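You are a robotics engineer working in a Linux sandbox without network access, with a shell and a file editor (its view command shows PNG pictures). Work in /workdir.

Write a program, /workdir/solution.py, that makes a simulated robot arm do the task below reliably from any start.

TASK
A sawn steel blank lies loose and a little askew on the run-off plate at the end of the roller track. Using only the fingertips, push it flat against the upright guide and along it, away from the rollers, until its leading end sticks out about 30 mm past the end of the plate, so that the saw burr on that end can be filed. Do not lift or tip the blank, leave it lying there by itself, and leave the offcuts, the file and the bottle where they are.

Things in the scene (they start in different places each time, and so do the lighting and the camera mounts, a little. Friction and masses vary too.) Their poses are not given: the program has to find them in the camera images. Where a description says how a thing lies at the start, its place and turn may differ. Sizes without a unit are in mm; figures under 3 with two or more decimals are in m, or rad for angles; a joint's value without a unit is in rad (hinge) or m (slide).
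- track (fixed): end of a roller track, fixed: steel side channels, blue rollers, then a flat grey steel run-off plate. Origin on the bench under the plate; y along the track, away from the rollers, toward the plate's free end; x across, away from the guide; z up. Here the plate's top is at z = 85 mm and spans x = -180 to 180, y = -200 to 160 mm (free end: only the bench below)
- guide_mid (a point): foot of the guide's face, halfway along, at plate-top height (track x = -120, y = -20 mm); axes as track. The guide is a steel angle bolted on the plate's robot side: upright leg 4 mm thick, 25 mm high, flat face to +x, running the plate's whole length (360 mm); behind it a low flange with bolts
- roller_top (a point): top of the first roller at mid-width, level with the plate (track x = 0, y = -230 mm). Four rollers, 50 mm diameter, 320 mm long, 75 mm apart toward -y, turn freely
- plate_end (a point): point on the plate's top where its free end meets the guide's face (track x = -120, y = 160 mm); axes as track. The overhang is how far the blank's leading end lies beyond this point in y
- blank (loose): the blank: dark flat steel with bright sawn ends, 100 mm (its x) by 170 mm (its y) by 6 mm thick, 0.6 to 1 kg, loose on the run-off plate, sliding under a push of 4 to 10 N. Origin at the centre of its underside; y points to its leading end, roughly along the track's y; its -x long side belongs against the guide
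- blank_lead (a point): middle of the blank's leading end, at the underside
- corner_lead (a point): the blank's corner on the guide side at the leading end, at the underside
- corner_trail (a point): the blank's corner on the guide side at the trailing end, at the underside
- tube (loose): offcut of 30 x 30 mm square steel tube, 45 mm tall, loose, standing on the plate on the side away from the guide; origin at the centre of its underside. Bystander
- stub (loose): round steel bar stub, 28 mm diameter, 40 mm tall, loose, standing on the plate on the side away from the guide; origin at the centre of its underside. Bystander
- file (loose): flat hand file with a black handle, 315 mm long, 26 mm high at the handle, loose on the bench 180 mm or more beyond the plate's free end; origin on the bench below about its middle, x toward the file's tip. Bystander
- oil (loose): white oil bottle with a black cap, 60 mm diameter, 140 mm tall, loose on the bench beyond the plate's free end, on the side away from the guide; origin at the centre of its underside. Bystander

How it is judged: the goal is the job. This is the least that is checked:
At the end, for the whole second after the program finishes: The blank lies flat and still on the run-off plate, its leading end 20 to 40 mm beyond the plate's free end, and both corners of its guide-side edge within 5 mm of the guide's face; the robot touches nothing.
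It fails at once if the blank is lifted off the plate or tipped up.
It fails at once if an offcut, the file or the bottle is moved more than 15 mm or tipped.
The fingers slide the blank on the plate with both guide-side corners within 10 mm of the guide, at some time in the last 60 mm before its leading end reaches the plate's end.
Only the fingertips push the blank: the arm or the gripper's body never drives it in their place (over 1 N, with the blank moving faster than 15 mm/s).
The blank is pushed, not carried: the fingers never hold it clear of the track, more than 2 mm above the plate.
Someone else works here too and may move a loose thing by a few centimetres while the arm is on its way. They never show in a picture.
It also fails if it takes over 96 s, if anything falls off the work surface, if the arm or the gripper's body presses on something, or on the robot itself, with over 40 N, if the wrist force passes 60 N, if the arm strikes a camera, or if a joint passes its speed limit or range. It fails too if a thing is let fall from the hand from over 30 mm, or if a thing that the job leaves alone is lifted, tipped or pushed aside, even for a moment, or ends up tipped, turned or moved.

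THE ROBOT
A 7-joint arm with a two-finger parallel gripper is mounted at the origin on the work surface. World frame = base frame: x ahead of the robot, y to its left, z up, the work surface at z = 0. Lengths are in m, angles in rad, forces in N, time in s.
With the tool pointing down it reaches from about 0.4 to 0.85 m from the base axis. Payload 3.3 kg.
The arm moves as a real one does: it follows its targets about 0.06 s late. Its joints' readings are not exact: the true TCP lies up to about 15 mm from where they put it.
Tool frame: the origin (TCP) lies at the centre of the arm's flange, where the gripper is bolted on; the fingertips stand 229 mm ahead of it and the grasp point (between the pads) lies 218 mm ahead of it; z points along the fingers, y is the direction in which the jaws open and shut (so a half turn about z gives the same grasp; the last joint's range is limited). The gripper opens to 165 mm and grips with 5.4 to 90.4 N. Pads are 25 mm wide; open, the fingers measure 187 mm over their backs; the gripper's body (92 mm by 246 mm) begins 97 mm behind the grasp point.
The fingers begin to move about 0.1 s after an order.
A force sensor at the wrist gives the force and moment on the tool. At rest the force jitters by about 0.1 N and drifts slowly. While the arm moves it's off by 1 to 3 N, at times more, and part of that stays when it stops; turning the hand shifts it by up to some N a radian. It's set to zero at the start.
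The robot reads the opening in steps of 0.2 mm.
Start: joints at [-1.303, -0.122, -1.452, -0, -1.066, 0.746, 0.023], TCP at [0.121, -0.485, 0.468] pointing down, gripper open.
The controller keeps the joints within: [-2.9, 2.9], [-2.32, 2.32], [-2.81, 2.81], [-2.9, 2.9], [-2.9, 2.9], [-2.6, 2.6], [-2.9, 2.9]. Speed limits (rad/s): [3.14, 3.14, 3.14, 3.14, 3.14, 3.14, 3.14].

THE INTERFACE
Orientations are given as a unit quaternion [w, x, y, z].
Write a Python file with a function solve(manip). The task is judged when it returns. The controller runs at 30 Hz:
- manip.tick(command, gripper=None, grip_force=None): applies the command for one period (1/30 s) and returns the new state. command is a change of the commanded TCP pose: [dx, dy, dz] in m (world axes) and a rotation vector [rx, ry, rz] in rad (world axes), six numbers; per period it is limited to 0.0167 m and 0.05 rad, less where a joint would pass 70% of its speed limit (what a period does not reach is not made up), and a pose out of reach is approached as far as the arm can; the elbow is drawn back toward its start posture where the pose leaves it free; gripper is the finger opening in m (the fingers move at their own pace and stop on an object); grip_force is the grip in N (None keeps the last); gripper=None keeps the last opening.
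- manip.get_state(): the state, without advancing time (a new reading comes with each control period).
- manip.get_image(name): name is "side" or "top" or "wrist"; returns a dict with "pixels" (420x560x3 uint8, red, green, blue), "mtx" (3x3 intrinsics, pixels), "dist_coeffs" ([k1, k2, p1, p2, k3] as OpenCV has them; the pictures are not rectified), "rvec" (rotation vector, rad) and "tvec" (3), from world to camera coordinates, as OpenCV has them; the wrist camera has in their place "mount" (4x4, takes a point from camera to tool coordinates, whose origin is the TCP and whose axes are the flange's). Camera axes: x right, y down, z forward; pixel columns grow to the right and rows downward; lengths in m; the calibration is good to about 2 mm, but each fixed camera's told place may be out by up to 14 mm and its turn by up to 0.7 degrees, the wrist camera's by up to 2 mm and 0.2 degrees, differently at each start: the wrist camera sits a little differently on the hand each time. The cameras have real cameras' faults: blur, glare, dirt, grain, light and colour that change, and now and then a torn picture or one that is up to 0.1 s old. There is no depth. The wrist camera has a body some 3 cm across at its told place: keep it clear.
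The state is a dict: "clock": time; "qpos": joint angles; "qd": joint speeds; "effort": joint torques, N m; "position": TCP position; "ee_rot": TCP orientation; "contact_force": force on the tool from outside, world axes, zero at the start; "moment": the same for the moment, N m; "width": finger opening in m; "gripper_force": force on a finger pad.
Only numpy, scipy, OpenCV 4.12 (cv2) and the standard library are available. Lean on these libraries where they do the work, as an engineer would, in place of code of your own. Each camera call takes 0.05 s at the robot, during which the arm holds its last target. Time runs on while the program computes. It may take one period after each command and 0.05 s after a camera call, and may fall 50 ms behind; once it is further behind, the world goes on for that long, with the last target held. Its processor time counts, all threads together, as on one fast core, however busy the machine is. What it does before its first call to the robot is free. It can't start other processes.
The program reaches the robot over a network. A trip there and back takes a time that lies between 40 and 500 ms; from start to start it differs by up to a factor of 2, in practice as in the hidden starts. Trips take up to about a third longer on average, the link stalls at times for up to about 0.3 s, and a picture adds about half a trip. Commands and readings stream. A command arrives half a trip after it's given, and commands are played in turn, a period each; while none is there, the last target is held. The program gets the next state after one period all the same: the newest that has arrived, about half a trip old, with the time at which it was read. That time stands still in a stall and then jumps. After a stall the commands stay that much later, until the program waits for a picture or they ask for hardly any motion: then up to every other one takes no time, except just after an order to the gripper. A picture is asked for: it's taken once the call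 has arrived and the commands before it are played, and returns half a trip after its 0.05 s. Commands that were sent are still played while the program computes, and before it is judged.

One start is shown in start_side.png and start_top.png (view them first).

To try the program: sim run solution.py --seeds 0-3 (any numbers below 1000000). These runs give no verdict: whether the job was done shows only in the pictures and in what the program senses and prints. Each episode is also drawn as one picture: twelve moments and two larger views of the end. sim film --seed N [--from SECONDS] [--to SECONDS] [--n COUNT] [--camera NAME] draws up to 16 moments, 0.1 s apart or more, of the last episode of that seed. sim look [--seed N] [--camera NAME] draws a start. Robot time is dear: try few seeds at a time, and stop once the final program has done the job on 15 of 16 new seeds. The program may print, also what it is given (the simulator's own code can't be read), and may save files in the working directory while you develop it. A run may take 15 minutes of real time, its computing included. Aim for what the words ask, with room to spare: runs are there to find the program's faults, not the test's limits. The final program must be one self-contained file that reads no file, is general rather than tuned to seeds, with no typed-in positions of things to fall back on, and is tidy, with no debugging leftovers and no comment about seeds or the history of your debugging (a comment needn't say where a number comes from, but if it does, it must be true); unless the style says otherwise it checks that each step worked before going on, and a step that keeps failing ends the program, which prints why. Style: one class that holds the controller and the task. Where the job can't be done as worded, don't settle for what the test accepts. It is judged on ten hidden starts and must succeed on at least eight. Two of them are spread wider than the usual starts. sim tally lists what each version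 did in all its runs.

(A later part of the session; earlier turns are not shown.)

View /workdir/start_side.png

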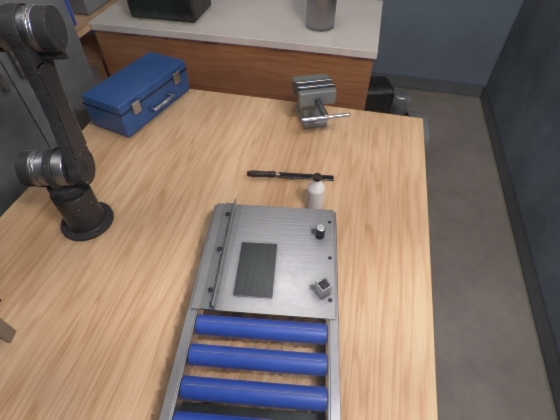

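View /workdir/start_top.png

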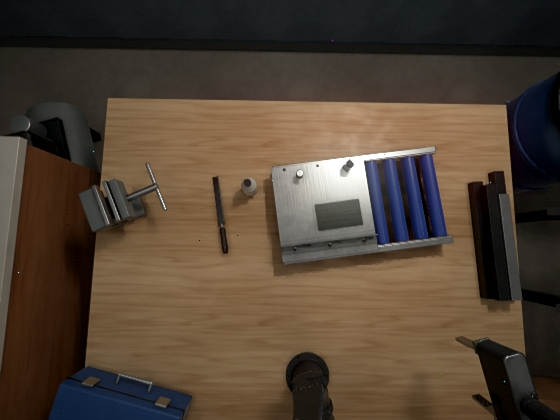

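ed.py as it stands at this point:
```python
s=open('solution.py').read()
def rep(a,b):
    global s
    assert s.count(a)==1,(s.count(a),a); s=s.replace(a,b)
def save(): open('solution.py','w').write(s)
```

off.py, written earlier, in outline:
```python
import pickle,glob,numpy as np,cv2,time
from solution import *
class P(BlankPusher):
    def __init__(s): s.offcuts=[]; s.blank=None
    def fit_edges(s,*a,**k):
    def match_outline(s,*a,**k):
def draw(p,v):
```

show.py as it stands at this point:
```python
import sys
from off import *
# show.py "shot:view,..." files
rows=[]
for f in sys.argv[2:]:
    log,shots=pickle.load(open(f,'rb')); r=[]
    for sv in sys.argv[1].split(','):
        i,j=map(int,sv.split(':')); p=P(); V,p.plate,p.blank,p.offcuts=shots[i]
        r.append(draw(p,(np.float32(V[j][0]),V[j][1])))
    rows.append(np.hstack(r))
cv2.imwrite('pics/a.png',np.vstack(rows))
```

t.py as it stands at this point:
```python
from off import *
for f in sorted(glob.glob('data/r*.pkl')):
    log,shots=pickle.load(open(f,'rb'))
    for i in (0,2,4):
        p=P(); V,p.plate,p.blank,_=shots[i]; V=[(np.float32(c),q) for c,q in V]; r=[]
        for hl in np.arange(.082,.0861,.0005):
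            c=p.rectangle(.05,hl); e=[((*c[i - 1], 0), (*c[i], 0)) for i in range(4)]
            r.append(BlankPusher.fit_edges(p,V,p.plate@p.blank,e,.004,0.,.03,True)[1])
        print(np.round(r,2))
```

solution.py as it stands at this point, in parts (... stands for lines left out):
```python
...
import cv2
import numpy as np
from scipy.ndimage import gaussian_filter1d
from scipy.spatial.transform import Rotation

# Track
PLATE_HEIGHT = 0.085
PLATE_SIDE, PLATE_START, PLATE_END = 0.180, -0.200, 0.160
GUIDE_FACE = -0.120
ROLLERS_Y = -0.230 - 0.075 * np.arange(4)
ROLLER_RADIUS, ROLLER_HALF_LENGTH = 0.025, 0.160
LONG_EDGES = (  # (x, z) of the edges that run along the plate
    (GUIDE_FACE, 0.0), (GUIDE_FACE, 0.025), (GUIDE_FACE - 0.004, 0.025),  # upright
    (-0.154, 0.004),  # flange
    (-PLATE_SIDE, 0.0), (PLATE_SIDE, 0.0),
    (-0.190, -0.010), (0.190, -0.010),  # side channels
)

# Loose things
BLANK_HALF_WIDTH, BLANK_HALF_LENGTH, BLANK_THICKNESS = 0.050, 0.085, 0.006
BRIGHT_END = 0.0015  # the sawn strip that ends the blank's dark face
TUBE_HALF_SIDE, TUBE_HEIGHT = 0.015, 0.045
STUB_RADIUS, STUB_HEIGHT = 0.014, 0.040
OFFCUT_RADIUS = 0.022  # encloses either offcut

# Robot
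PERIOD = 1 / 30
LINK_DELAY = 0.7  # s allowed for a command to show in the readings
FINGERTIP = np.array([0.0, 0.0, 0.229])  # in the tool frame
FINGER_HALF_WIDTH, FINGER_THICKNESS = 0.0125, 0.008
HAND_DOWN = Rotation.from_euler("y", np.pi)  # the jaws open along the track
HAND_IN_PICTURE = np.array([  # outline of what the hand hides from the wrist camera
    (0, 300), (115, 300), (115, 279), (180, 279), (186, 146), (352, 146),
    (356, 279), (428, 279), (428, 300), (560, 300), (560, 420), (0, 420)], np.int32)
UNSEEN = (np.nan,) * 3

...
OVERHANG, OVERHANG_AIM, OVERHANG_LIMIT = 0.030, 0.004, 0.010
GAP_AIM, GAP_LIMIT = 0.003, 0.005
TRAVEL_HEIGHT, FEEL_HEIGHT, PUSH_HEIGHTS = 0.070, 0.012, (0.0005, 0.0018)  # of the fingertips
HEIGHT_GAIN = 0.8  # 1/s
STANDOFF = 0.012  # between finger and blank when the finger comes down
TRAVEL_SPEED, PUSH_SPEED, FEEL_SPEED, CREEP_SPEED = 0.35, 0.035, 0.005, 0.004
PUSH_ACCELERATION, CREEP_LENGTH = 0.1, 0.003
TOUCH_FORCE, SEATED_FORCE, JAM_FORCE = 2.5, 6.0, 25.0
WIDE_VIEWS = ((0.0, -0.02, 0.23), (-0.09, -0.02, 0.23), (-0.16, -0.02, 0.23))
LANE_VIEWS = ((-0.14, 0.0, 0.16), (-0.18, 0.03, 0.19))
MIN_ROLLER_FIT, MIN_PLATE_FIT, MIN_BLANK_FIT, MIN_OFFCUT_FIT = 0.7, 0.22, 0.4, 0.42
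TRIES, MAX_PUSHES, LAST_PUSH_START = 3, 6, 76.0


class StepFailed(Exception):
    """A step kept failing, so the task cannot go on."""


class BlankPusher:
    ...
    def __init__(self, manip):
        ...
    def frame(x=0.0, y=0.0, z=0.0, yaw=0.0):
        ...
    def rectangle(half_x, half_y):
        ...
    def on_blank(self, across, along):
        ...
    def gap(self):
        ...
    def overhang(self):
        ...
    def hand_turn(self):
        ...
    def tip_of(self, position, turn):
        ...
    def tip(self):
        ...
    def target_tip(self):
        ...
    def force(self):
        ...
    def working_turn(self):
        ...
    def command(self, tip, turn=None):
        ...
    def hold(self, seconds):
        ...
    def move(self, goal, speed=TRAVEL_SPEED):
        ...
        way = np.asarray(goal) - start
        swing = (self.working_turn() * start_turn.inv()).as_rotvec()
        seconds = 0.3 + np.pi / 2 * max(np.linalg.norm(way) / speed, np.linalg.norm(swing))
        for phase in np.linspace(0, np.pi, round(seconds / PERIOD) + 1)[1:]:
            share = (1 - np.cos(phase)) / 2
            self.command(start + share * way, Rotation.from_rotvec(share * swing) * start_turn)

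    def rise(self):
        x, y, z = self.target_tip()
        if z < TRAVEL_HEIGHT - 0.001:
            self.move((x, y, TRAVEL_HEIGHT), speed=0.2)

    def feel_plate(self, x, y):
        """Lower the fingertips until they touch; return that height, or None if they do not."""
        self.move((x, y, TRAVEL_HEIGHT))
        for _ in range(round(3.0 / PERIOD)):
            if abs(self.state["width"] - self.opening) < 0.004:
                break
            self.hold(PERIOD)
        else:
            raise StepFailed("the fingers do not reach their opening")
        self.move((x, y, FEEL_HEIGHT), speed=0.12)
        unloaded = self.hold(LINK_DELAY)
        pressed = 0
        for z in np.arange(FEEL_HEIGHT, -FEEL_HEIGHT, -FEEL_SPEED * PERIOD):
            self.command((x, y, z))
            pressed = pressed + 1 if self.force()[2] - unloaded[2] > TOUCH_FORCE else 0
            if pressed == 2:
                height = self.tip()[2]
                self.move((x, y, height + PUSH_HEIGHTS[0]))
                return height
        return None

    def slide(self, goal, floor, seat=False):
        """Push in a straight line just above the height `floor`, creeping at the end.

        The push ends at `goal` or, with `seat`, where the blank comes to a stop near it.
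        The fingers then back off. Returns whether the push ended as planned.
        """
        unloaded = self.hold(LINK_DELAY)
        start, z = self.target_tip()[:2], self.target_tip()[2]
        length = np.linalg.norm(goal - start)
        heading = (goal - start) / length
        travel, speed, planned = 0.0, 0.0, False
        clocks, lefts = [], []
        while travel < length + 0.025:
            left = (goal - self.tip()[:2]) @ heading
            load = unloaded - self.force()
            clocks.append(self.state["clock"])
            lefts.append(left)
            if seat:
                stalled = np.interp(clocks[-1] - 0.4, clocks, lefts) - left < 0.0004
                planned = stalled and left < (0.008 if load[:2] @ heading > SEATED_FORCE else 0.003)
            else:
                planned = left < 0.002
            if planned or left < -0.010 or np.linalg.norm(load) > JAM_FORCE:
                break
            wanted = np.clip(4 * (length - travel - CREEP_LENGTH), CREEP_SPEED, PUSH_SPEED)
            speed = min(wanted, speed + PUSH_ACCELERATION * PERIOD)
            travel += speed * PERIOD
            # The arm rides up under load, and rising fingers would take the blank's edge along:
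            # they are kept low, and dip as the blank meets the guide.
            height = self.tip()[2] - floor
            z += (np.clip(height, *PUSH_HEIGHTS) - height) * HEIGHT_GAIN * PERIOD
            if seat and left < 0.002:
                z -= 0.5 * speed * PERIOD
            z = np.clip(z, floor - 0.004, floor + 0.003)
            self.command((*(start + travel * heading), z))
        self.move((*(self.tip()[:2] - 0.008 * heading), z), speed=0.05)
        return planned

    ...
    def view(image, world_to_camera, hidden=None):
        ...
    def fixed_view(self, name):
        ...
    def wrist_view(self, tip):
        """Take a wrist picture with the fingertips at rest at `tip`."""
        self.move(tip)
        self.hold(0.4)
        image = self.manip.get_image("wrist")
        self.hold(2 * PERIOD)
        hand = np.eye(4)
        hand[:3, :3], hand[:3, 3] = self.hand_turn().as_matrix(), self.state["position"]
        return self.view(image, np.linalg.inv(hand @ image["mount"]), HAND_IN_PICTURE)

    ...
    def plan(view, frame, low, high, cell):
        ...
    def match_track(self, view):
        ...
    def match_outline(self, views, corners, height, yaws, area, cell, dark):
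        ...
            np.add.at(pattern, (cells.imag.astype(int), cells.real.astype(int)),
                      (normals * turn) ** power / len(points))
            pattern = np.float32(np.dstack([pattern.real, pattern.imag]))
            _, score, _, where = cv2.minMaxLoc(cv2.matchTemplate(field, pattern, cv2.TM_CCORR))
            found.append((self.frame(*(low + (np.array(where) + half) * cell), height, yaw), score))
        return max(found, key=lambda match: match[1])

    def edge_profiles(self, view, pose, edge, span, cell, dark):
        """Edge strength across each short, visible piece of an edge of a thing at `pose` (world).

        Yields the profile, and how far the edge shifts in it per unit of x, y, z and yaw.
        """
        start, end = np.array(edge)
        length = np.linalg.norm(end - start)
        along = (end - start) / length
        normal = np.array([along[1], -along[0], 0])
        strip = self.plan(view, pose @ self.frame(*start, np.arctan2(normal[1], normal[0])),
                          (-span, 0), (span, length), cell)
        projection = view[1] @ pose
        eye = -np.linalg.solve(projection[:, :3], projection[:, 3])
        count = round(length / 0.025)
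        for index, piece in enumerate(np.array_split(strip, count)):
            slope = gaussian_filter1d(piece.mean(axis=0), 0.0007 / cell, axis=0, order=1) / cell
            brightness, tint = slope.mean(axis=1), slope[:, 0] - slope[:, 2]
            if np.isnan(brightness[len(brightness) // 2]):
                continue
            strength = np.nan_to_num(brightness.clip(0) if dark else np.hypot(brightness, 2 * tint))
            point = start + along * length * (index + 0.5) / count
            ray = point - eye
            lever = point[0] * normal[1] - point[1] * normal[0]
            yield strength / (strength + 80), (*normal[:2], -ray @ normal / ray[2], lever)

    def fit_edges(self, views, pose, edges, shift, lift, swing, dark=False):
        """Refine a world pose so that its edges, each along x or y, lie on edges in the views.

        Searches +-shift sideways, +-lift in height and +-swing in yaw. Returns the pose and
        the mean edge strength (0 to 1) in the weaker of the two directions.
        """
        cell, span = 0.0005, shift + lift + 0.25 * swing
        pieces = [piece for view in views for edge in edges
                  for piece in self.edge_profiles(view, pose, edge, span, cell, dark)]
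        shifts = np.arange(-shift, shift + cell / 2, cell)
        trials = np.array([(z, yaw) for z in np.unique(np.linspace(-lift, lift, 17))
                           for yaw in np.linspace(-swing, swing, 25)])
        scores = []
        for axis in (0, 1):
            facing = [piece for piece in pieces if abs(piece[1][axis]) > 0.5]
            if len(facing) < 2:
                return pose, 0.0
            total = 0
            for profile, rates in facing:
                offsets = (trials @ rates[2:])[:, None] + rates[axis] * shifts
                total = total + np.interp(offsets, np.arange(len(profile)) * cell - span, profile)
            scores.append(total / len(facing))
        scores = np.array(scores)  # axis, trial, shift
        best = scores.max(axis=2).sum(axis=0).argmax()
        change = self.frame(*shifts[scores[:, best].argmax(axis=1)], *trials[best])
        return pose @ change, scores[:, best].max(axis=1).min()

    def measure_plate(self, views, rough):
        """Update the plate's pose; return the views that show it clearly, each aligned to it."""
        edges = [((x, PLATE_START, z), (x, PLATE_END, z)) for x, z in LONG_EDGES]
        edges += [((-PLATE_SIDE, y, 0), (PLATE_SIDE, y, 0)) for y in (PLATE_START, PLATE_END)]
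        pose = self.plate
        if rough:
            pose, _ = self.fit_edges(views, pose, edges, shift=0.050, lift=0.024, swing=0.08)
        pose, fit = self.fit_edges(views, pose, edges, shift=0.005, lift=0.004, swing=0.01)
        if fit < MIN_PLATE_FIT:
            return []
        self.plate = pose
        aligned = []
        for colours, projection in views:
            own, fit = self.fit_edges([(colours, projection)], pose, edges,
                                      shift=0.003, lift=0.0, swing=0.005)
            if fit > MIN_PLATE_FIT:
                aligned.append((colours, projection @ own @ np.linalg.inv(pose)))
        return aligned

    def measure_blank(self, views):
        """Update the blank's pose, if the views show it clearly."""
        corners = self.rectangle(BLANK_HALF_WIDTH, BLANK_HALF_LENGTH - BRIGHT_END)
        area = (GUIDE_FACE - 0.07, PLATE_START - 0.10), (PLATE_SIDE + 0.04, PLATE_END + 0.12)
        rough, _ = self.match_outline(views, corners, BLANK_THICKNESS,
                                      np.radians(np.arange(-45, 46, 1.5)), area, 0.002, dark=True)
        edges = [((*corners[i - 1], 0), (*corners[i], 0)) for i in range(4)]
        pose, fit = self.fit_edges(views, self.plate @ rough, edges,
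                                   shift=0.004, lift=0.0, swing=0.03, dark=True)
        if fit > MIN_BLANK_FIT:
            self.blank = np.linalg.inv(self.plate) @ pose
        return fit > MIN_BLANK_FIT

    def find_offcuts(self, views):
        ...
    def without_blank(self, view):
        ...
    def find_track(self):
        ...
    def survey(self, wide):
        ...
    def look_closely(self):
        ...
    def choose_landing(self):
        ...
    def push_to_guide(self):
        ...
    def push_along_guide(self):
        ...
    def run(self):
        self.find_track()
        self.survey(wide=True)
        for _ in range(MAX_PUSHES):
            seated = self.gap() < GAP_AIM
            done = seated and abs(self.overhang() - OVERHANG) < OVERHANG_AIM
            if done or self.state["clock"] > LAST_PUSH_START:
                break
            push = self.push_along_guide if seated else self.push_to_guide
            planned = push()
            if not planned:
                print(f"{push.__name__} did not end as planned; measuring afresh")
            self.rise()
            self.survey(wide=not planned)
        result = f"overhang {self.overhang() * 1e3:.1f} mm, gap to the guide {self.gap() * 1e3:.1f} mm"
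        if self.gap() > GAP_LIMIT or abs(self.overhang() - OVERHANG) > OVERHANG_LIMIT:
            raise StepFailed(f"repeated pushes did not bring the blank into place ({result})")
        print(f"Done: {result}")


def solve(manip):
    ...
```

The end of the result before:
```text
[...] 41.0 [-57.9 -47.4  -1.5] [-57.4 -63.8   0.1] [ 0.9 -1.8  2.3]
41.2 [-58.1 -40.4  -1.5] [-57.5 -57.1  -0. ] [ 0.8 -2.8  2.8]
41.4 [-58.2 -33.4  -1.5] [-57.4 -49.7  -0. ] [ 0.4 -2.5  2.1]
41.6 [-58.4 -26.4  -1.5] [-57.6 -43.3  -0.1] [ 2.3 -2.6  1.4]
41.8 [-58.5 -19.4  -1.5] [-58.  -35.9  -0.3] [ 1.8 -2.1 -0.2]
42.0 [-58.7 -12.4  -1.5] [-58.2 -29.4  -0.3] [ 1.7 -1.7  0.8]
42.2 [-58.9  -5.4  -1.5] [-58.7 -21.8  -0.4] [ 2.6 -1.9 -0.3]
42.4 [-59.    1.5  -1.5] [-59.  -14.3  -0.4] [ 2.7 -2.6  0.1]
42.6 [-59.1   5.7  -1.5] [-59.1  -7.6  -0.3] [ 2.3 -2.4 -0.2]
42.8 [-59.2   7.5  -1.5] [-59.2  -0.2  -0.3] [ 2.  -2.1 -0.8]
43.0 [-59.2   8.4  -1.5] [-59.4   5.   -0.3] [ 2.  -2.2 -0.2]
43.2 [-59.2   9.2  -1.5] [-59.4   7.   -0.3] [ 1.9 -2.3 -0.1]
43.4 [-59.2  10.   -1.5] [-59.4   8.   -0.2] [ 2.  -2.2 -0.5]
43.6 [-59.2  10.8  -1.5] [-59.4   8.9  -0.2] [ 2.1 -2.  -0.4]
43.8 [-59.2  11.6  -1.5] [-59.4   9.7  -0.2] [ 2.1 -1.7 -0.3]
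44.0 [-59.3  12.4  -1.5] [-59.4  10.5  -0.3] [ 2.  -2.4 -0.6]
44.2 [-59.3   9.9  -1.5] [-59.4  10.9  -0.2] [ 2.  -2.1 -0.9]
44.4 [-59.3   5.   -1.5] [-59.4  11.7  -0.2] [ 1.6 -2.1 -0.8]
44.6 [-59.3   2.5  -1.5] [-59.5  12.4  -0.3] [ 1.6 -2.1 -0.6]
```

```bash
cd /workdir; cat > e4.py <<'E'
from ed import *
rep('''                self.move((x, y, height + PUSH_HEIGHTS[0]))
''','''                # Joint friction would keep the fingers on the plate after a smaller lift.
                self.move((x, y, height + 0.005))
                self.move((x, y, height + PUSH_HEIGHTS[0]), speed=0.03)
''')
rep("LINK_DELAY = 0.7","LINK_DELAY = 0.7")
save()
E
python3 e4.py; rm data/r*; (cat solution.py dbg_tail.py; echo VERB=0) > dbg.py; sim run dbg.py --seeds 6-9
(cat dbg.py; cat <<'E'
_o=BlankPusher.push_along_guide
def push_along_guide(s):
    global OVERHANG
    if not hasattr(s,'once'): s.once=1; OVERHANG=0.043
    r=_o(s); OVERHANG=0.03; return r
Dbg.push_along_guide=push_along_guide
E
) > dbg2.py; sim run dbg2.py --seeds 10
```

View /workdir/pics/film_13_4.png

```text
seed 6: ran (49.53 s, 1.42 s of it while the program computed)
  peaks (forces smoothed over 0.04 s; joint_speed as a share of its limit): {'wrist_N': 10.6, 'joint_speed': 0.22}
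  printed:
    t7.8 blank True [-20.6 -27. ] gaps trail/lead [44.5 54.6] over -102.1 [0.52, 0.52, 0.64, 0.5, 0.51, 0.7]
       off [ 144.3 -129.    40. ] 0.76   off [135.3 108.   45. ] 0.7
    t11.9 blank True [-21.5 -26.4] gaps trail/lead [44.1 53. ] over -101.5 [0.74]
       off [ 53. -38.  40.] 0.2   off [89. 96. 45.] 0.31
      feel [ 55.4 -26.4  80. ] -2.3 Fz 10.8
      slide True height [-0.4  2. ] past goal 1.5 Fmax [5.8 2.  5.7] rise in contact 0.1 Fzmin -1.5
    t29.3 blank True [-70.  -29.5] gaps trail/lead [-0. -0.] over -104.5 [0.57, 0.51, 0.64, 0.74]
      feel [ -55.  -134.5    0. ] -1.7 Fz 9.2
      slide True height [1.5 2. ] past goal -0.5 Fmax [1.8 2.8 1.5] rise in contact 0.2 Fzmin -1.5
    t47.9 blank True [-70.5 104. ] gaps trail/lead [-0.5 -0.5] over 29.0 [0.58, 0.51, 0.6, 0.75]
    Done: overhang 29.0 mm, gap to the guide -0.5 mm
    r617_-67 -3.5
seed 7: ran (86.36 s, 2.63 s of it while the program computed)
  peaks (forces smoothed over 0.04 s; joint_speed as a share of its limit): {'wrist_N': 11.17, 'joint_speed': 0.23}
  printed:
    t9.2 blank True [-31.1  -8.9] gaps trail/lead [49.3 29.2] over -84.5 [0.48, 0.53, 0.26, 0.59, 0.7, 0.61]
       off [144.5  62.   40. ] 0.71   off [151.5 -97.   45. ] 0.69
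    t13.7 blank True [-31.   -9.6] gaps trail/lead [49.2 29.4] over -85.2 [0.8]
       off [104.7  41.   40. ] 0.42   off [ 85.7 134.   45. ] 0.32
      feel [49.  -9.6 80. ] 1.4 Fz 10.8
      slide True height [1.4 2.1] past goal -2.5 Fmax [5.8 1.4 4.4] rise in contact 0.4 Fzmin -4.4
    t29.2 blank True [-66.   -2.5] gaps trail/lead [4. 4.] over -77.5 [0.67, 0.6, 0.73, 0.79]
    t33.1 blank True [-66.5  -2.5] gaps trail/lead [3.5 3.5] over -77.5 [0.83]
       off [ 56.5 140.   40. ] 0.24   off [33.5 69.  45. ] 0.28
      feel [ 8.  -2.5 80. ] 0.1 Fz 10.9
      slide True height [1.7 2. ] past goal -2.1 Fmax [5.  1.2 3.6] rise in contact 0.3 Fzmin -3.6
    t47.9 blank True [-66.   -2.5] gaps trail/lead [4. 4.] over -77.5 [0.68, 0.58, 0.74, 0.79]
    t51.9 blank True [-67.  -3.] gaps trail/lead [3. 3.] over -78.0 [0.83]
       off [ 71. 141.  40.] 0.25   off [38. 39. 45.] 0.31
      feel [ 7.5 -3.  80. ] 0.1 Fz 10.2
      slide True height [1.7 2. ] past goal -1.6 Fmax [5.4 1.5 2.8] rise in contact 0.3 Fzmin -2.8
    t66.8 blank True [-70.5  -2. ] gaps trail/lead [-0.5 -0.5] over -77.0 [0.69, 0.64, 0.73, 0.81]
      feel [ -55.5 -107.     0. ] -0.5 Fz 10.9
      slide True height [1.4 2. ] past goal -0.3 Fmax [2.6 3.2 2.1] rise in contact 0.2 Fzmin -1.3
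    t84.7 blank True [-71. 107.] gaps trail/lead [-1. -1.] over 32.0 [0.62, 0.63, 0.61, 0.8]
    Done: overhang 32.0 mm, gap to the guide -1.0 mm
    r703_76 -7.7
seed 8: ran (52.5 s, 1.49 s of it while the program computed)
  peaks (forces smoothed over 0.04 s; joint_speed as a share of its limit): {'wrist_N': 14.95, 'joint_speed': 0.26}
  printed:
    t9.2 blank True [-21.9 -45. ] gaps trail/lead [44.3 51.9] over -120.1 [0.32, 0.5, 0.43, 0.47, 0.59, 0.75]
       off [137.2 -97.   40. ] 0.78   off [137.2  39.   45. ] 0.74
    t14.0 blank True [-22.5 -45. ] gaps trail/lead [44.2 50.8] over -120.1 [0.75]
       off [112.1  30.   40. ] 0.3   off [115.1  30.   45. ] 0.3
      feel [ 53.7 -45.   80. ] 0.2 Fz 14.5
      slide True height [1.3 2.3] past goal 0.2 Fmax [6.3 1.3 5.2] rise in contact 0.1 Fzmin -1.9
    t31.0 blank True [-69.5 -46.5] gaps trail/lead [0.5 0.5] over -121.5 [0.57, 0.46, 0.65, 0.74]
      feel [ -54.5 -151.5    0. ] -1.2 Fz 14.8
      slide True height [1.5 2.1] past goal 0.3 Fmax [3.4 2.6 1.6] rise in contact 0.1 Fzmin -1.4
    t50.8 blank True [-70.5 106.5] gaps trail/lead [-0.5 -0.5] over 31.5 [0.57, 0.47, 0.56, 0.8]
    Done: overhang 31.5 mm, gap to the guide -0.5 mm
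    r555_83 8.3
seed 9: ran (50.76 s, 1.35 s of it while the program computed)
  peaks (forces smoothed over 0.04 s; joint_speed as a share of its limit): {'wrist_N': 15.21, 'joint_speed': 0.24}
  printed:
    t9.2 blank True [-26.3  -5.1] gaps trail/lead [57.6 31. ] over -81.1 [0.46, 0.49, 0.58, 0.49, 0.47, 0.76]
       off [135.8 -99.   40. ] 0.77   off [134.8  96.   45. ] 0.68
    t13.4 blank True [-27.   -4.2] gaps trail/lead [56.9 30.3] over -80.2 [0.77]
       off [118.1  81.   40. ] 0.31   off [ 63.1 118.   45. ] 0.38
      feel [55.1 -4.2 80. ] -0.8 Fz 10.8
      slide True height [-0.5  2.1] past goal 2.3 Fmax [6.1 1.4 6.9] rise in contact 0.2 Fzmin -2.2
    t31.1 blank True [-70.5   4. ] gaps trail/lead [-0.5 -0.5] over -71.0 [0.54, 0.45, 0.6, 0.8]
      feel [ -55.5 -101.     0. ] -1.7 Fz 14.7
      slide True height [1.4 2.2] past goal 0.2 Fmax [3.6 3.5 2.1] rise in contact 0.2 Fzmin -2.1
    t49.0 blank True [-71. 105.] gaps trail/lead [-1. -1.] over 30.0 [0.54, 0.47, 0.59, 0.71]
    Done: overhang 30.0 mm, gap to the guide -1.0 mm
    r634_71 7.9
seed 6 drawn, picture: /workdir/pics/film_17_6.png
seed 7 drawn, picture: /workdir/pics/film_17_7.png
seed 8 drawn, picture: /workdir/pics/film_17_8.png
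seed 9 drawn, picture: /workdir/pics/film_17_9.png
4 run
seed 10: ran (73.56 s, 1.82 s of it while the program computed)
  peaks (forces smoothed over 0.04 s; joint_speed as a share of its limit): {'wrist_N': 11.57, 'joint_speed': 0.21}
  printed:
    t7.8 blank True [-29.5 -64.2] gaps trail/lead [51.1 30.6] over -139.8 [0.29, 0.53, 0.52, 0.47, 0.57, 0.56]
       off [142.9  90.   40. ] 0.69   off [140.9 -53.   45. ] 0.83
    t11.9 blank True [-29.4 -64.7] gaps trail/lead [49.7 31.9] over -140.1 [0.67]
       off [  60.4 -167.    40. ] 0.23   off [  94.4 -162.    45. ] 0.33
      feel [ 50.  -64.7  80. ] 1.8 Fz 7.3
      slide True height [-0.4  2. ] past goal 0.9 Fmax [5.6 2.2 5.5] rise in contact 0.1 Fzmin -2.0
    t27.8 blank True [-69. -57.] gaps trail/lead [1. 1.] over -132.0 [0.55, 0.47, 0.64, 0.63]
      feel [ -54. -162.    0.] 0.9 Fz 11.9
      slide True height [1.5 2. ] past goal -0.7 Fmax [2.4 3.3 1.3] rise in contact 0.2 Fzmin -1.1
    t46.9 blank True [-68.5 120.5] gaps trail/lead [2.1 0.9] over 45.5 [0.54, 0.49, 0.56, 0.67]
      slide True height [-0.5  1.6] past goal -0.7 Fmax [0.9 2.8 1.1] rise in contact 1.5 Fzmin -1.1
    t58.1 blank True [-68.5 101. ] gaps trail/lead [1.5 1.5] over 26.0 [0.55, 0.5, 0.57, 0.69]
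      feel [-53.5  -4.    0. ] 0.8 Fz 8.8
      slide True height [1.6 1.9] past goal -0.8 Fmax [1.1 3.  1.8] rise in contact 0.1 Fzmin -1.0
    t71.9 blank True [-68.5 107.5] gaps trail/lead [1.5 1.5] over 32.5 [0.55, 0.5, 0.57, 0.68]
    Done: overhang 32.5 mm, gap to the guide 1.5 mm
    r649_-77 -9.9
seed 10 drawn, picture: /workdir/pics/film_18_10.png
1 run
```

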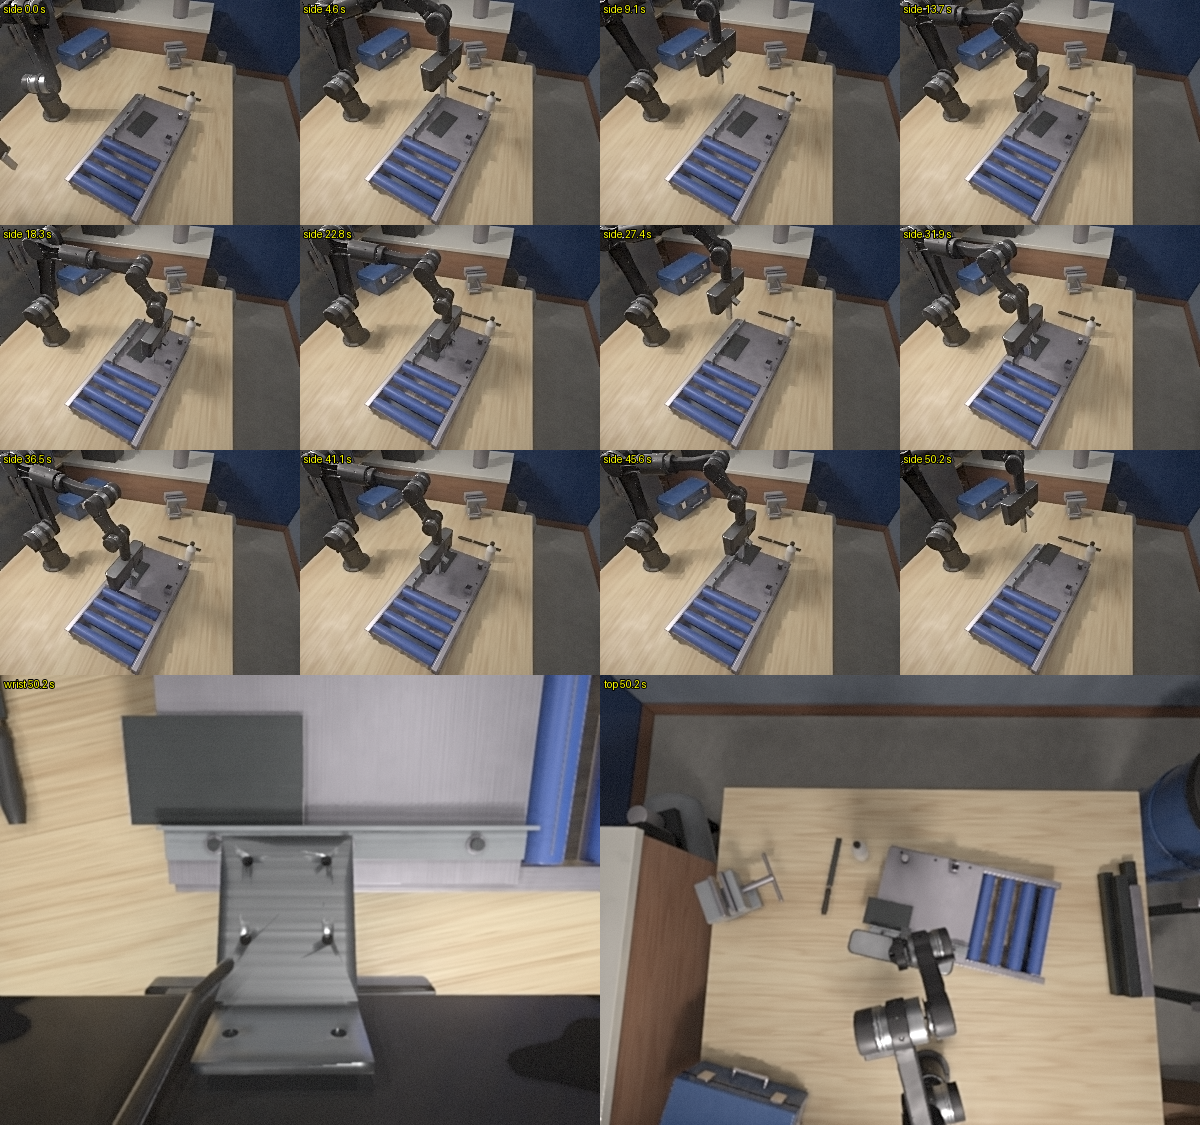

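```bash
cd /workdir; python3 show.py 0:0,0:2 data/r703*; cp pics/a.png pics/b.png; python3 show.py 2:0,6:0 data/r703*; python3 -c "
import cv2,numpy as np
cv2.imwrite('pics/a.png',np.vstack([cv2.imread('pics/b.png'),cv2.imread('pics/a.png')]))"
cat > t.py <<'E'
from off import *
# edge profiles relative to the seated blank's outer edge
rows=[]
for f in sorted(glob.glob('data/r*.pkl')):
    log,shots=pickle.load(open(f,'rb'))
    p=P(); V,p.plate,p.blank,_=shots[2]; V=[(np.float32(c),q) for c,q in V]
    pose=p.plate@p.frame(x=p.blank[0,3]+.07)
    for v in V:
        r=[]
        for x,z in LONG_EDGES:
            if x>0: continue
            pr=np.mean([q[0] for q in p.edge_profiles(v,pose,((x,-.2,z),(x,.16,z)),.012,.0005,False)],0)
            im=np.full((90,250,3),255,np.uint8); cv2.line(im,(120,0),(120,90),(0,0,255)); cv2.polylines(im,[np.int32(np.c_[np.arange(49)*5,88-pr*88])],0,(0,0,0)); cv2.putText(im,f[5:9]+' %d,%d'%(x*1e3,z*1e3),(0,10),0,.35,(255,0,0)); r.append(im)
        rows.append(np.hstack(r))
cv2.imwrite('pics/b.png',np.vstack(rows))
E
python3 t.py
```

View /workdir/pics/a.png

View /workdir/pics/b.png

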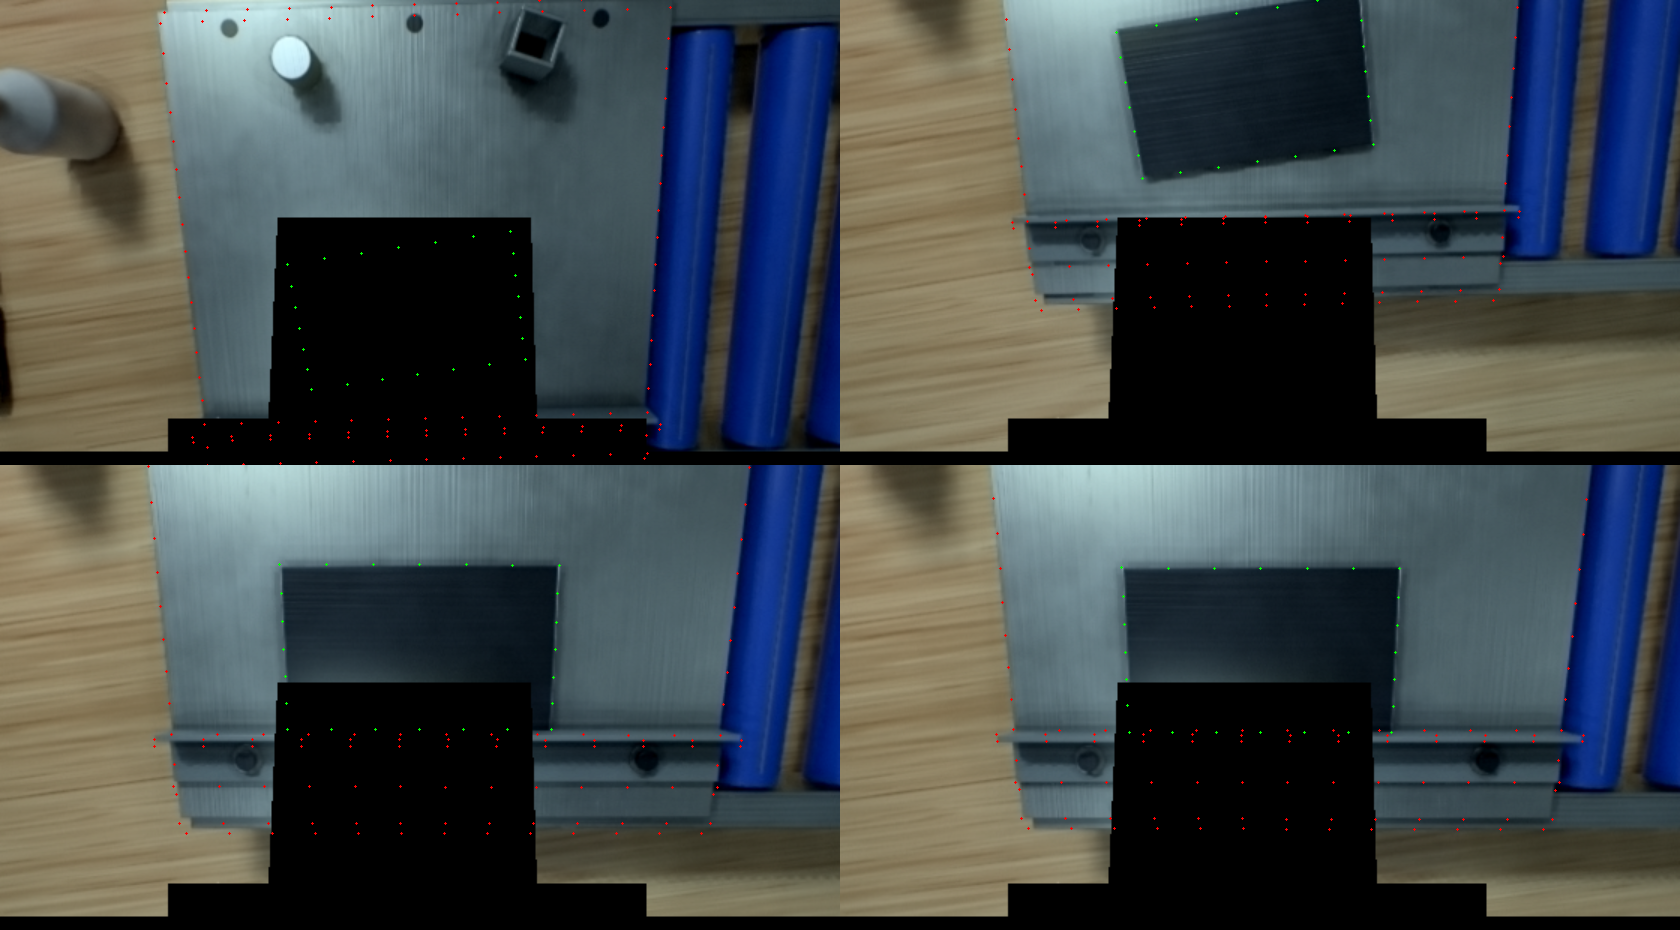

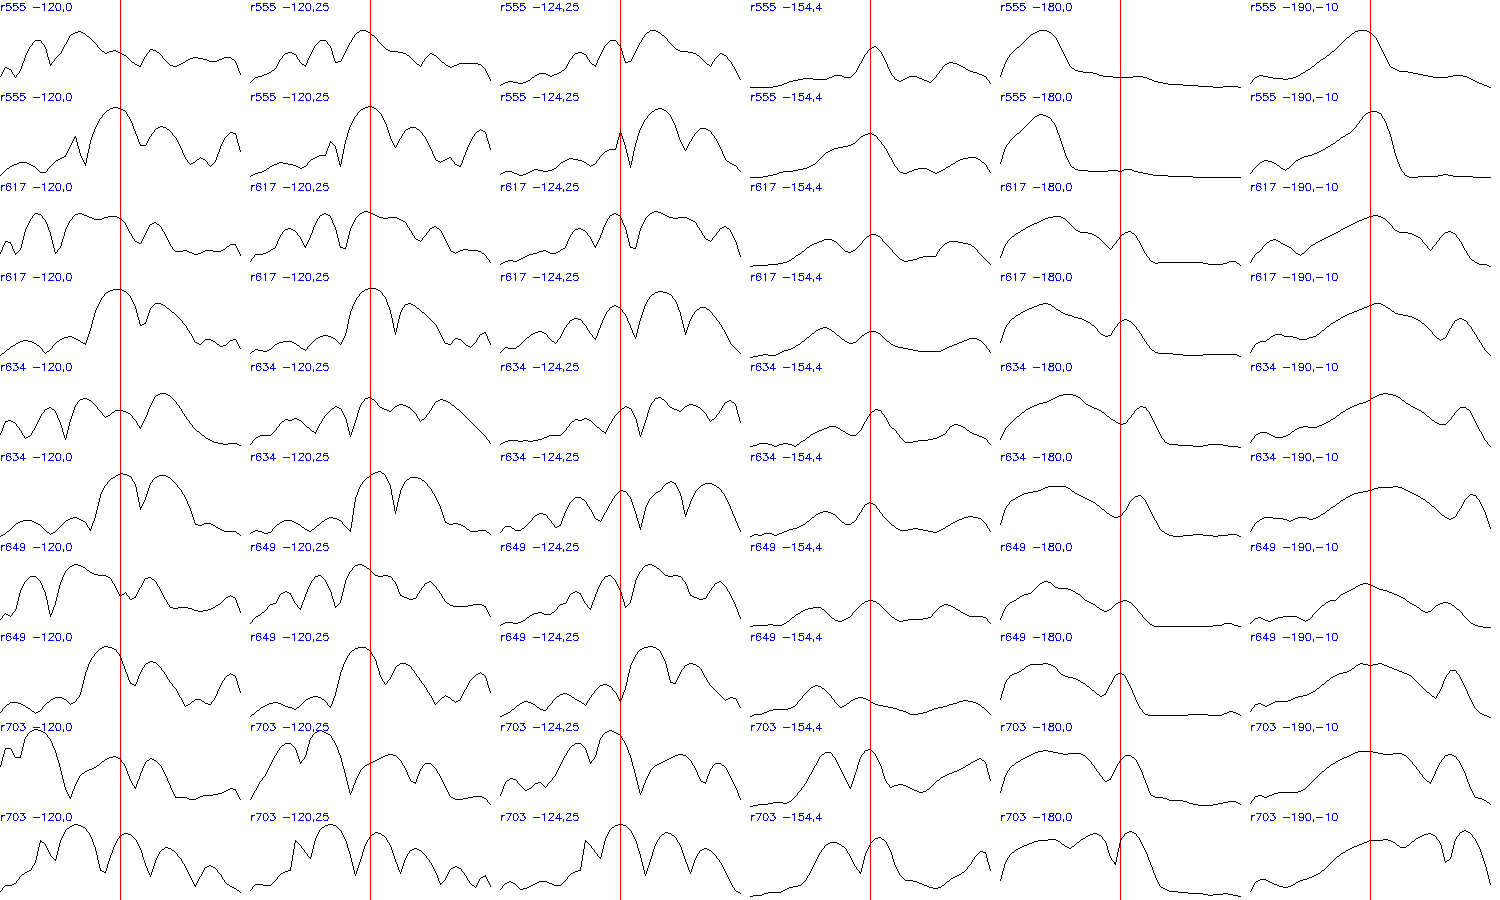

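```bash
cd /workdir; cat > t.py <<'E'
from off import *
def prof(p,v,pose,x,z):
    st=p.plan(v,pose@p.frame(x,-.2,z),(-.008,0),(.008,.36),.0005); out=[]
    for piece in np.array_split(st,14):
        s=gaussian_filter1d(piece.mean(0),1.4,axis=0,order=1)/.0005
        if np.isfinite(s[16,0]): out.append(np.nan_to_num([s.mean(1),s[:,0]-s[:,2]]))
    return out
K={'a':lambda b,t:np.hypot(b,2*t),'u':lambda b,t:b.clip(0),'d':lambda b,t:(-b).clip(0),'w':lambda b,t:(-3*t).clip(0),'U':lambda b,t:b,'D':lambda b,t:-b,'0':lambda b,t:0*b}
E=[e for e in LONG_EDGES if e[0]<0]
data=[]
for f in sorted(glob.glob('data/r*.pkl')):
    log,shots=pickle.load(open(f,'rb'))
    for i in(2,-1):
        p=P(); V,p.plate,p.blank,_=shots[i]; pose=p.plate@p.frame(x=p.blank[0,3]+.07)
        data.append([sum((prof(p,(np.float32(c),q),pose,*e) for c,q in V),[]) for e in E])
for f in sorted(glob.glob('data/v*.pkl')):
    d=pickle.load(open(f,'rb')); p=P(); p.plate=p.frame(*d['coarse'][0],.085,d['coarse'][1]);V=[]
    for im,s in d['views'][:2]:
        H=np.eye(4);H[:3,:3]=Rotation.from_quat(np.roll(s['ee_rot'],-1)).as_matrix();H[:3,3]=s['position']
        V.append(p.view(im,np.linalg.inv(H@im['mount']),HAND_IN_PICTURE))
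    P.fit_edges=BlankPusher.fit_edges; V=p.measure_plate(V,True)
    data.append([sum((prof(p,v,p.plate,*e) for v in V),[]) for e in E])
o=np.arange(-16,17)*.5
for var in('aaaaaa','aaaaaw','aduaaw','aDUaaw','0DU0aw','aDUa0w','0DU00w'):
    r=[];m=[]
    for D in data:
        S=[K[k](*q) for k,ps in zip(var,D) for q in ps]; s=np.mean([x/(abs(x)+80) for x in S],0)
        r.append(o[s.argmax()]); m.append(s[abs(o)<=1.5].max()-s[abs(o)>=3].max())
    print(var,np.array(r),np.round(m,2))
E
python3 t.py
```

```text
aaaaaa [ 0.   0.5  0.   0.5  0.5  1.  -1.  -1.5  0.5  1.   0.   0.   0. ] [0.17 0.23 0.15 0.14 0.07 0.09 0.09 0.07 0.03 0.11 0.09 0.09 0.05]
aaaaaw [ 0.   0.5  0.   0.5  0.5  1.  -1.  -1.5  0.5  1.   0.   0.   3. ] [ 0.18  0.24  0.15  0.14  0.06  0.08  0.08  0.05  0.03  0.11  0.05  0.09 -0.  ]
aduaaw [ 0.   0.5  0.   0.5  0.5  1.  -1.  -1.5  0.5  1.   0.   0.   0. ] [0.31 0.35 0.34 0.32 0.24 0.25 0.15 0.08 0.32 0.31 0.21 0.22 0.1 ]
aDUaaw [ 0.   0.5  0.   0.5  0.5  1.  -1.  -1.5  0.5  1.   0.   0.   0. ] [0.34 0.36 0.39 0.36 0.33 0.33 0.16 0.08 0.36 0.36 0.25 0.25 0.13]
0DU0aw [ 0.   0.5  0.   0.5  0.5  1.5 -1.  -1.5  0.5  1.   0.5 -0.5  0. ] [0.24 0.2  0.24 0.22 0.18 0.19 0.12 0.05 0.27 0.2  0.19 0.19 0.11]
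aDUa0w [ 0.   0.5  0.   0.   0.5  1.  -1.  -1.5  0.   0.5  0.   0.   0. ] [0.34 0.43 0.41 0.39 0.36 0.35 0.16 0.07 0.35 0.35 0.27 0.29 0.15]
0DU00w [ 0.   0.5 -0.5  0.   0.5  1.  -1.  -2.   0.5  1.   0.   0.   0. ] [0.27 0.28 0.26 0.25 0.21 0.22 0.12 0.05 0.26 0.19 0.21 0.22 0.12]
```

```bash
cd /workdir; cat > e5.py <<'E'
from ed import *
rep('''LONG_EDGES = (  # (x, z) of the edges that run along the plate
    (GUIDE_FACE, 0.0), (GUIDE_FACE, 0.025), (GUIDE_FACE - 0.004, 0.025),  # upright
    (-0.154, 0.004),  # flange
    (-PLATE_SIDE, 0.0), (PLATE_SIDE, 0.0),
    (-0.190, -0.010), (0.190, -0.010),  # side channels
''','''LONG_EDGES = (  # x, z and the brighter side (+1: toward +x, -1: toward -x, 0: either)
    (GUIDE_FACE, 0.025, -1), (GUIDE_FACE - 0.004, 0.025, 1),  # top of the guide
    (GUIDE_FACE, 0.0, 0), (-0.154, 0.004, 0),  # its foot and its flange
    (-PLATE_SIDE, 0.0, 0), (PLATE_SIDE, 0.0, 0),
    (-0.190, -0.010, 0), (0.190, -0.010, 0),  # side channels
''')
rep('def edge_profiles(self, view, pose, edge, span, cell, dark):','def edge_profiles(self, view, pose, edge, span, cell):')
rep('''        Yields the profile, and how''','''        An edge is (start, end, polarity): +1 if brighter on its right, -1 on its left, else 0.
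        Yields the profile, and how''')
rep('start, end = np.array(edge)','start, end, polarity = map(np.array, edge)')
rep('strength = np.nan_to_num(brightness.clip(0) if dark else np.hypot(brightness, 2 * tint))','strength = polarity * brightness if polarity else np.hypot(brightness, 2 * tint)\n            profile = np.nan_to_num(strength / (abs(strength) + 80))')
rep('yield strength / (strength + 80), ','yield profile, ')
rep('shift, lift, swing, dark=False):','shift, lift, swing):')
rep('edge, span, cell, dark)]','edge, span, cell)]')
rep('(0 to 1) in the weaker','(at most 1) in the weaker')
rep('(x, PLATE_END, z)) for x, z in LONG_EDGES]','(x, PLATE_END, z), side) for x, z, side in LONG_EDGES]')
rep('(PLATE_SIDE, y, 0)) for y','(PLATE_SIDE, y, 0), 0) for y')
rep('(*corners[i], 0)) for i','(*corners[i], 0), 1) for i')
rep('''edges,
                                   shift=0.004, lift=0.0, swing=0.03, dark=True)''','''edges,
                                   shift=0.004, lift=0.0, swing=0.03)''')
rep('0.7, 0.22, 0.4, 0.42','0.7, 0.2, 0.4, 0.45')
rep('0.0125, 0.008','0.0125, 0.009')
rep('3, 6, 76.0','3, 6, 72.0')
rep('if seat and left < 0.002:','if seat and left < 0.003:')
rep('''        self.hold(2 * PERIOD)
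''','''        self.hold(2 * PERIOD)
        self.resync()
''')
rep('''    def rise(self):''','''    def resync(self):
        """At rest and free of contact: drop any part of the commands that the arm did not reach."""
        if (np.linalg.norm(self.state["position"] - self.target_position) > 0.006
                or (self.hand_turn() * self.target_turn.inv()).magnitude() > 0.025):
            self.target_position = np.array(self.state["position"])
            self.target_turn = self.hand_turn()

    def rise(self):''')
rep('''        for _ in range(MAX_PUSHES):
            seated = self.gap() < GAP_AIM
''','''        felt_guide = False
        for _ in range(MAX_PUSHES):
            seated = self.gap() < (GAP_LIMIT if felt_guide else GAP_AIM)
''')
rep('''            planned = push()
''','''            planned = push()
            felt_guide = planned and not seated
''')
rep('''        result = f"overhang {self.overhang() * 1e3:.1f} mm, gap to the guide {self.gap() * 1e3:.1f} mm"''','''        result = f"overhang {self.overhang() * 1e3:.1f} mm, guide gap {self.gap() * 1e3:.1f} mm"''')
save()
E
python3 e5.py; (cat solution.py dbg_tail.py; echo VERB=0) > dbg.py; sim run dbg.py --seeds 7;  sim run dbg.py --seeds 0
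for c in "11 -0.03,0.01" "12 0.0,0.04"; do set -- $c
(cat dbg.py; cat <<E
def lc(s):
    BlankPusher.look_closely(s)
    if not hasattr(s,'once'): s.once=1; s.blank=s.blank.copy(); s.blank[:2,3]+=($2)
Dbg.look_closely=lc
E
) > dbg2.py; sim run dbg2.py --seeds $1; done
```

```text
seed 7: ran (49.84 s, 1.22 s of it while the program computed)
  peaks (forces smoothed over 0.04 s; joint_speed as a share of its limit): {'wrist_N': 11.92, 'joint_speed': 0.23}
  printed:
    t9.2 blank True [-35.1  -9.4] gaps trail/lead [45.3 25.2] over -85.0 [0.44, 0.59, 0.44, 0.57, 0.63, 0.65]
       off [138.5  62.   40. ] 0.7   off [145.5 -97.   45. ] 0.69
    t13.6 blank True [-35.6  -9.5] gaps trail/lead [45.  24.7] over -85.1 [0.8]
       off [100.9  40.   40. ] 0.39   off [ 80.9 134.   45. ] 0.31
      feel [44.7 -9.5 80. ] 0.4 Fz 10.8
      slide True height [-0.4  2. ] past goal 1.9 Fmax [5.8 1.7 6.4] rise in contact 0.2 Fzmin -1.9
    t30.3 blank True [-70.5  -2. ] gaps trail/lead [-0.5 -0.5] over -77.0 [0.64, 0.6, 0.72, 0.81]
      feel [ -55.5 -108.     0. ] -0.5 Fz 12.0
      slide True height [1.5 2.1] past goal -0.5 Fmax [2.7 3.4 2.8] rise in contact 0.2 Fzmin -1.0
    t48.1 blank True [-70.5 105. ] gaps trail/lead [-0.5 -0.5] over 30.0 [0.62, 0.62, 0.61, 0.78]
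    Done: overhang 30.0 mm, guide gap -0.5 mm
    r703_77 -7.7
seed 7 drawn, picture: /workdir/pics/film_19_7.png
1 run
seed 0: ran (49.33 s, 1.34 s of it while the program computed)
  peaks (forces smoothed over 0.04 s; joint_speed as a share of its limit): {'wrist_N': 11.13, 'joint_speed': 0.22}
  printed:
    t8.8 blank True [-23.   -5.6] gaps trail/lead [53.8 40.4] over -80.8 [0.43, 0.44, 0.63, 0.36, 0.37, 0.68]
       off [143.1 -54.   40. ] 0.82   off [146.1  24.   45. ] 0.72
    t13.1 blank True [-23.5  -6.5] gaps trail/lead [53.4 40. ] over -81.7 [0.66]
       off [120.7 -45.   40. ] 0.23   off [ 89.7 120.   45. ] 0.27
      feel [54.7 -6.5 80. ] 0.0 Fz 11.1
      slide True height [0.7 1.9] past goal 0.8 Fmax [5.9 1.  6.4] rise in contact 0.3 Fzmin -2.0
    t30.1 blank True [-69.5  -1. ] gaps trail/lead [0.5 0.5] over -76.0 [0.45, 0.31, 0.56, 0.7]
      feel [ -54.5 -107.     0. ] -1.4 Fz 11.0
      slide True height [1.4 2. ] past goal -0.6 Fmax [3.1 3.5 2.3] rise in contact 0.1 Fzmin -0.9
    t47.7 blank True [-69.  105.5] gaps trail/lead [1. 1.] over 30.5 [0.44, 0.36, 0.52, 0.68]
    Done: overhang 30.5 mm, guide gap 1.0 mm
    r717_14 -13.7
seed 0 drawn, picture: /workdir/pics/film_20_0.png
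1 run
seed 11: ran (68.83 s, 1.48 s of it while the program computed)
  peaks (forces smoothed over 0.04 s; joint_speed as a share of its limit): {'wrist_N': 15.31, 'joint_speed': 0.24}
  printed:
    t9.0 blank True [-36.4  -4.9] gaps trail/lead [23.  45.2] over -80.7 [0.37, 0.53, 0.57, 0.46, 0.59, 0.73]
       off [145.1  44.   40. ] 0.71   off [148.1 -83.   45. ] 0.79
    t13.1 blank True [-35.4  -5.1] gaps trail/lead [24.  46.1] over -80.8 [0.76]
       off [ 74.1 128.   40. ] 0.22   off [72.1 26.  45. ] 0.3
      feel [15.4  4.9 80. ] 5.6 Fz 11.5
      slide True height [-0.1  2. ] past goal 3.8 Fmax [2.6 1.2 7.6] rise in contact 0.1 Fzmin -0.5
    t28.1 blank True [-36.1  -4.5] gaps trail/lead [22.7 46.1] over -80.3 [0.52, 0.42, 0.61, 0.74]
    t32.0 blank True [-34.9  -5.1] gaps trail/lead [23.9 47.3] over -81.0 [0.76]
       off [  73.9 -158.    40. ] 0.22   off [72.9 25.  45. ] 0.31
      feel [46.3 -5.1 80. ] -0.1 Fz 11.5
      slide True height [-0.3  2. ] past goal 0.7 Fmax [6.  1.2 5.5] rise in contact 0.1 Fzmin -0.9
    t48.7 blank True [-68.5 -11.5] gaps trail/lead [1.5 1.5] over -86.5 [0.53, 0.43, 0.64, 0.76]
      feel [ -53.5 -117.5    0. ] -0.9 Fz 15.6
      slide True height [1.3 2.3] past goal -0.3 Fmax [2.2 3.1 2.2] rise in contact 0.7 Fzmin -1.4
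    t67.2 blank True [-69. 104.] gaps trail/lead [1.6 0.4] over 29.0 [0.56, 0.46, 0.6, 0.78]
    Done: overhang 29.0 mm, guide gap 1.6 mm
    r639_86 -13.4
seed 11 drawn, picture: /workdir/pics/film_21_11.png
1 run
seed 12: ran (51.66 s, 1.46 s of it while the program computed)
  peaks (forces smoothed over 0.04 s; joint_speed as a share of its limit): {'wrist_N': 10.54, 'joint_speed': 0.23}
  printed:
    t8.8 blank True [-33.9 -57.5] gaps trail/lead [24.8 48.3] over -133.3 [0.33, 0.46, 0.57, 0.52, 0.44, 0.81]
       off [136.9  44.   40. ] 0.74   off [144.9 -59.   45. ] 0.66
    t13.0 blank True [-34.6 -58.4] gaps trail/lead [24.  47.9] over -134.3 [0.86]
       off [ 45. -11.  40.] 0.2   off [ 46. -14.  45.] 0.3
      feel [ 46.8 -18.4  80. ] -0.8 Fz 10.7
      slide True height [-0.5  2.1] past goal 2.4 Fmax [6.  2.  7.9] rise in contact 0.2 Fzmin -1.3
    t30.0 blank True [-70.5 -64.5] gaps trail/lead [-0.5 -0.5] over -139.5 [0.58, 0.56, 0.63, 0.83]
      feel [ -55.5 -170.5    0. ] -1.7 Fz 10.8
      slide True height [1.1 2. ] past goal -0.4 Fmax [2.8 3.6 3.3] rise in contact 0.7 Fzmin -2.2
    t50.0 blank True [-70.5 104.5] gaps trail/lead [-0.5 -0.5] over 29.5 [0.54, 0.59, 0.52, 0.85]
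    Done: overhang 29.5 mm, guide gap -0.5 mm
    r666_29 -9.3
seed 12 drawn, picture: /workdir/pics/film_22_12.png
1 run
```

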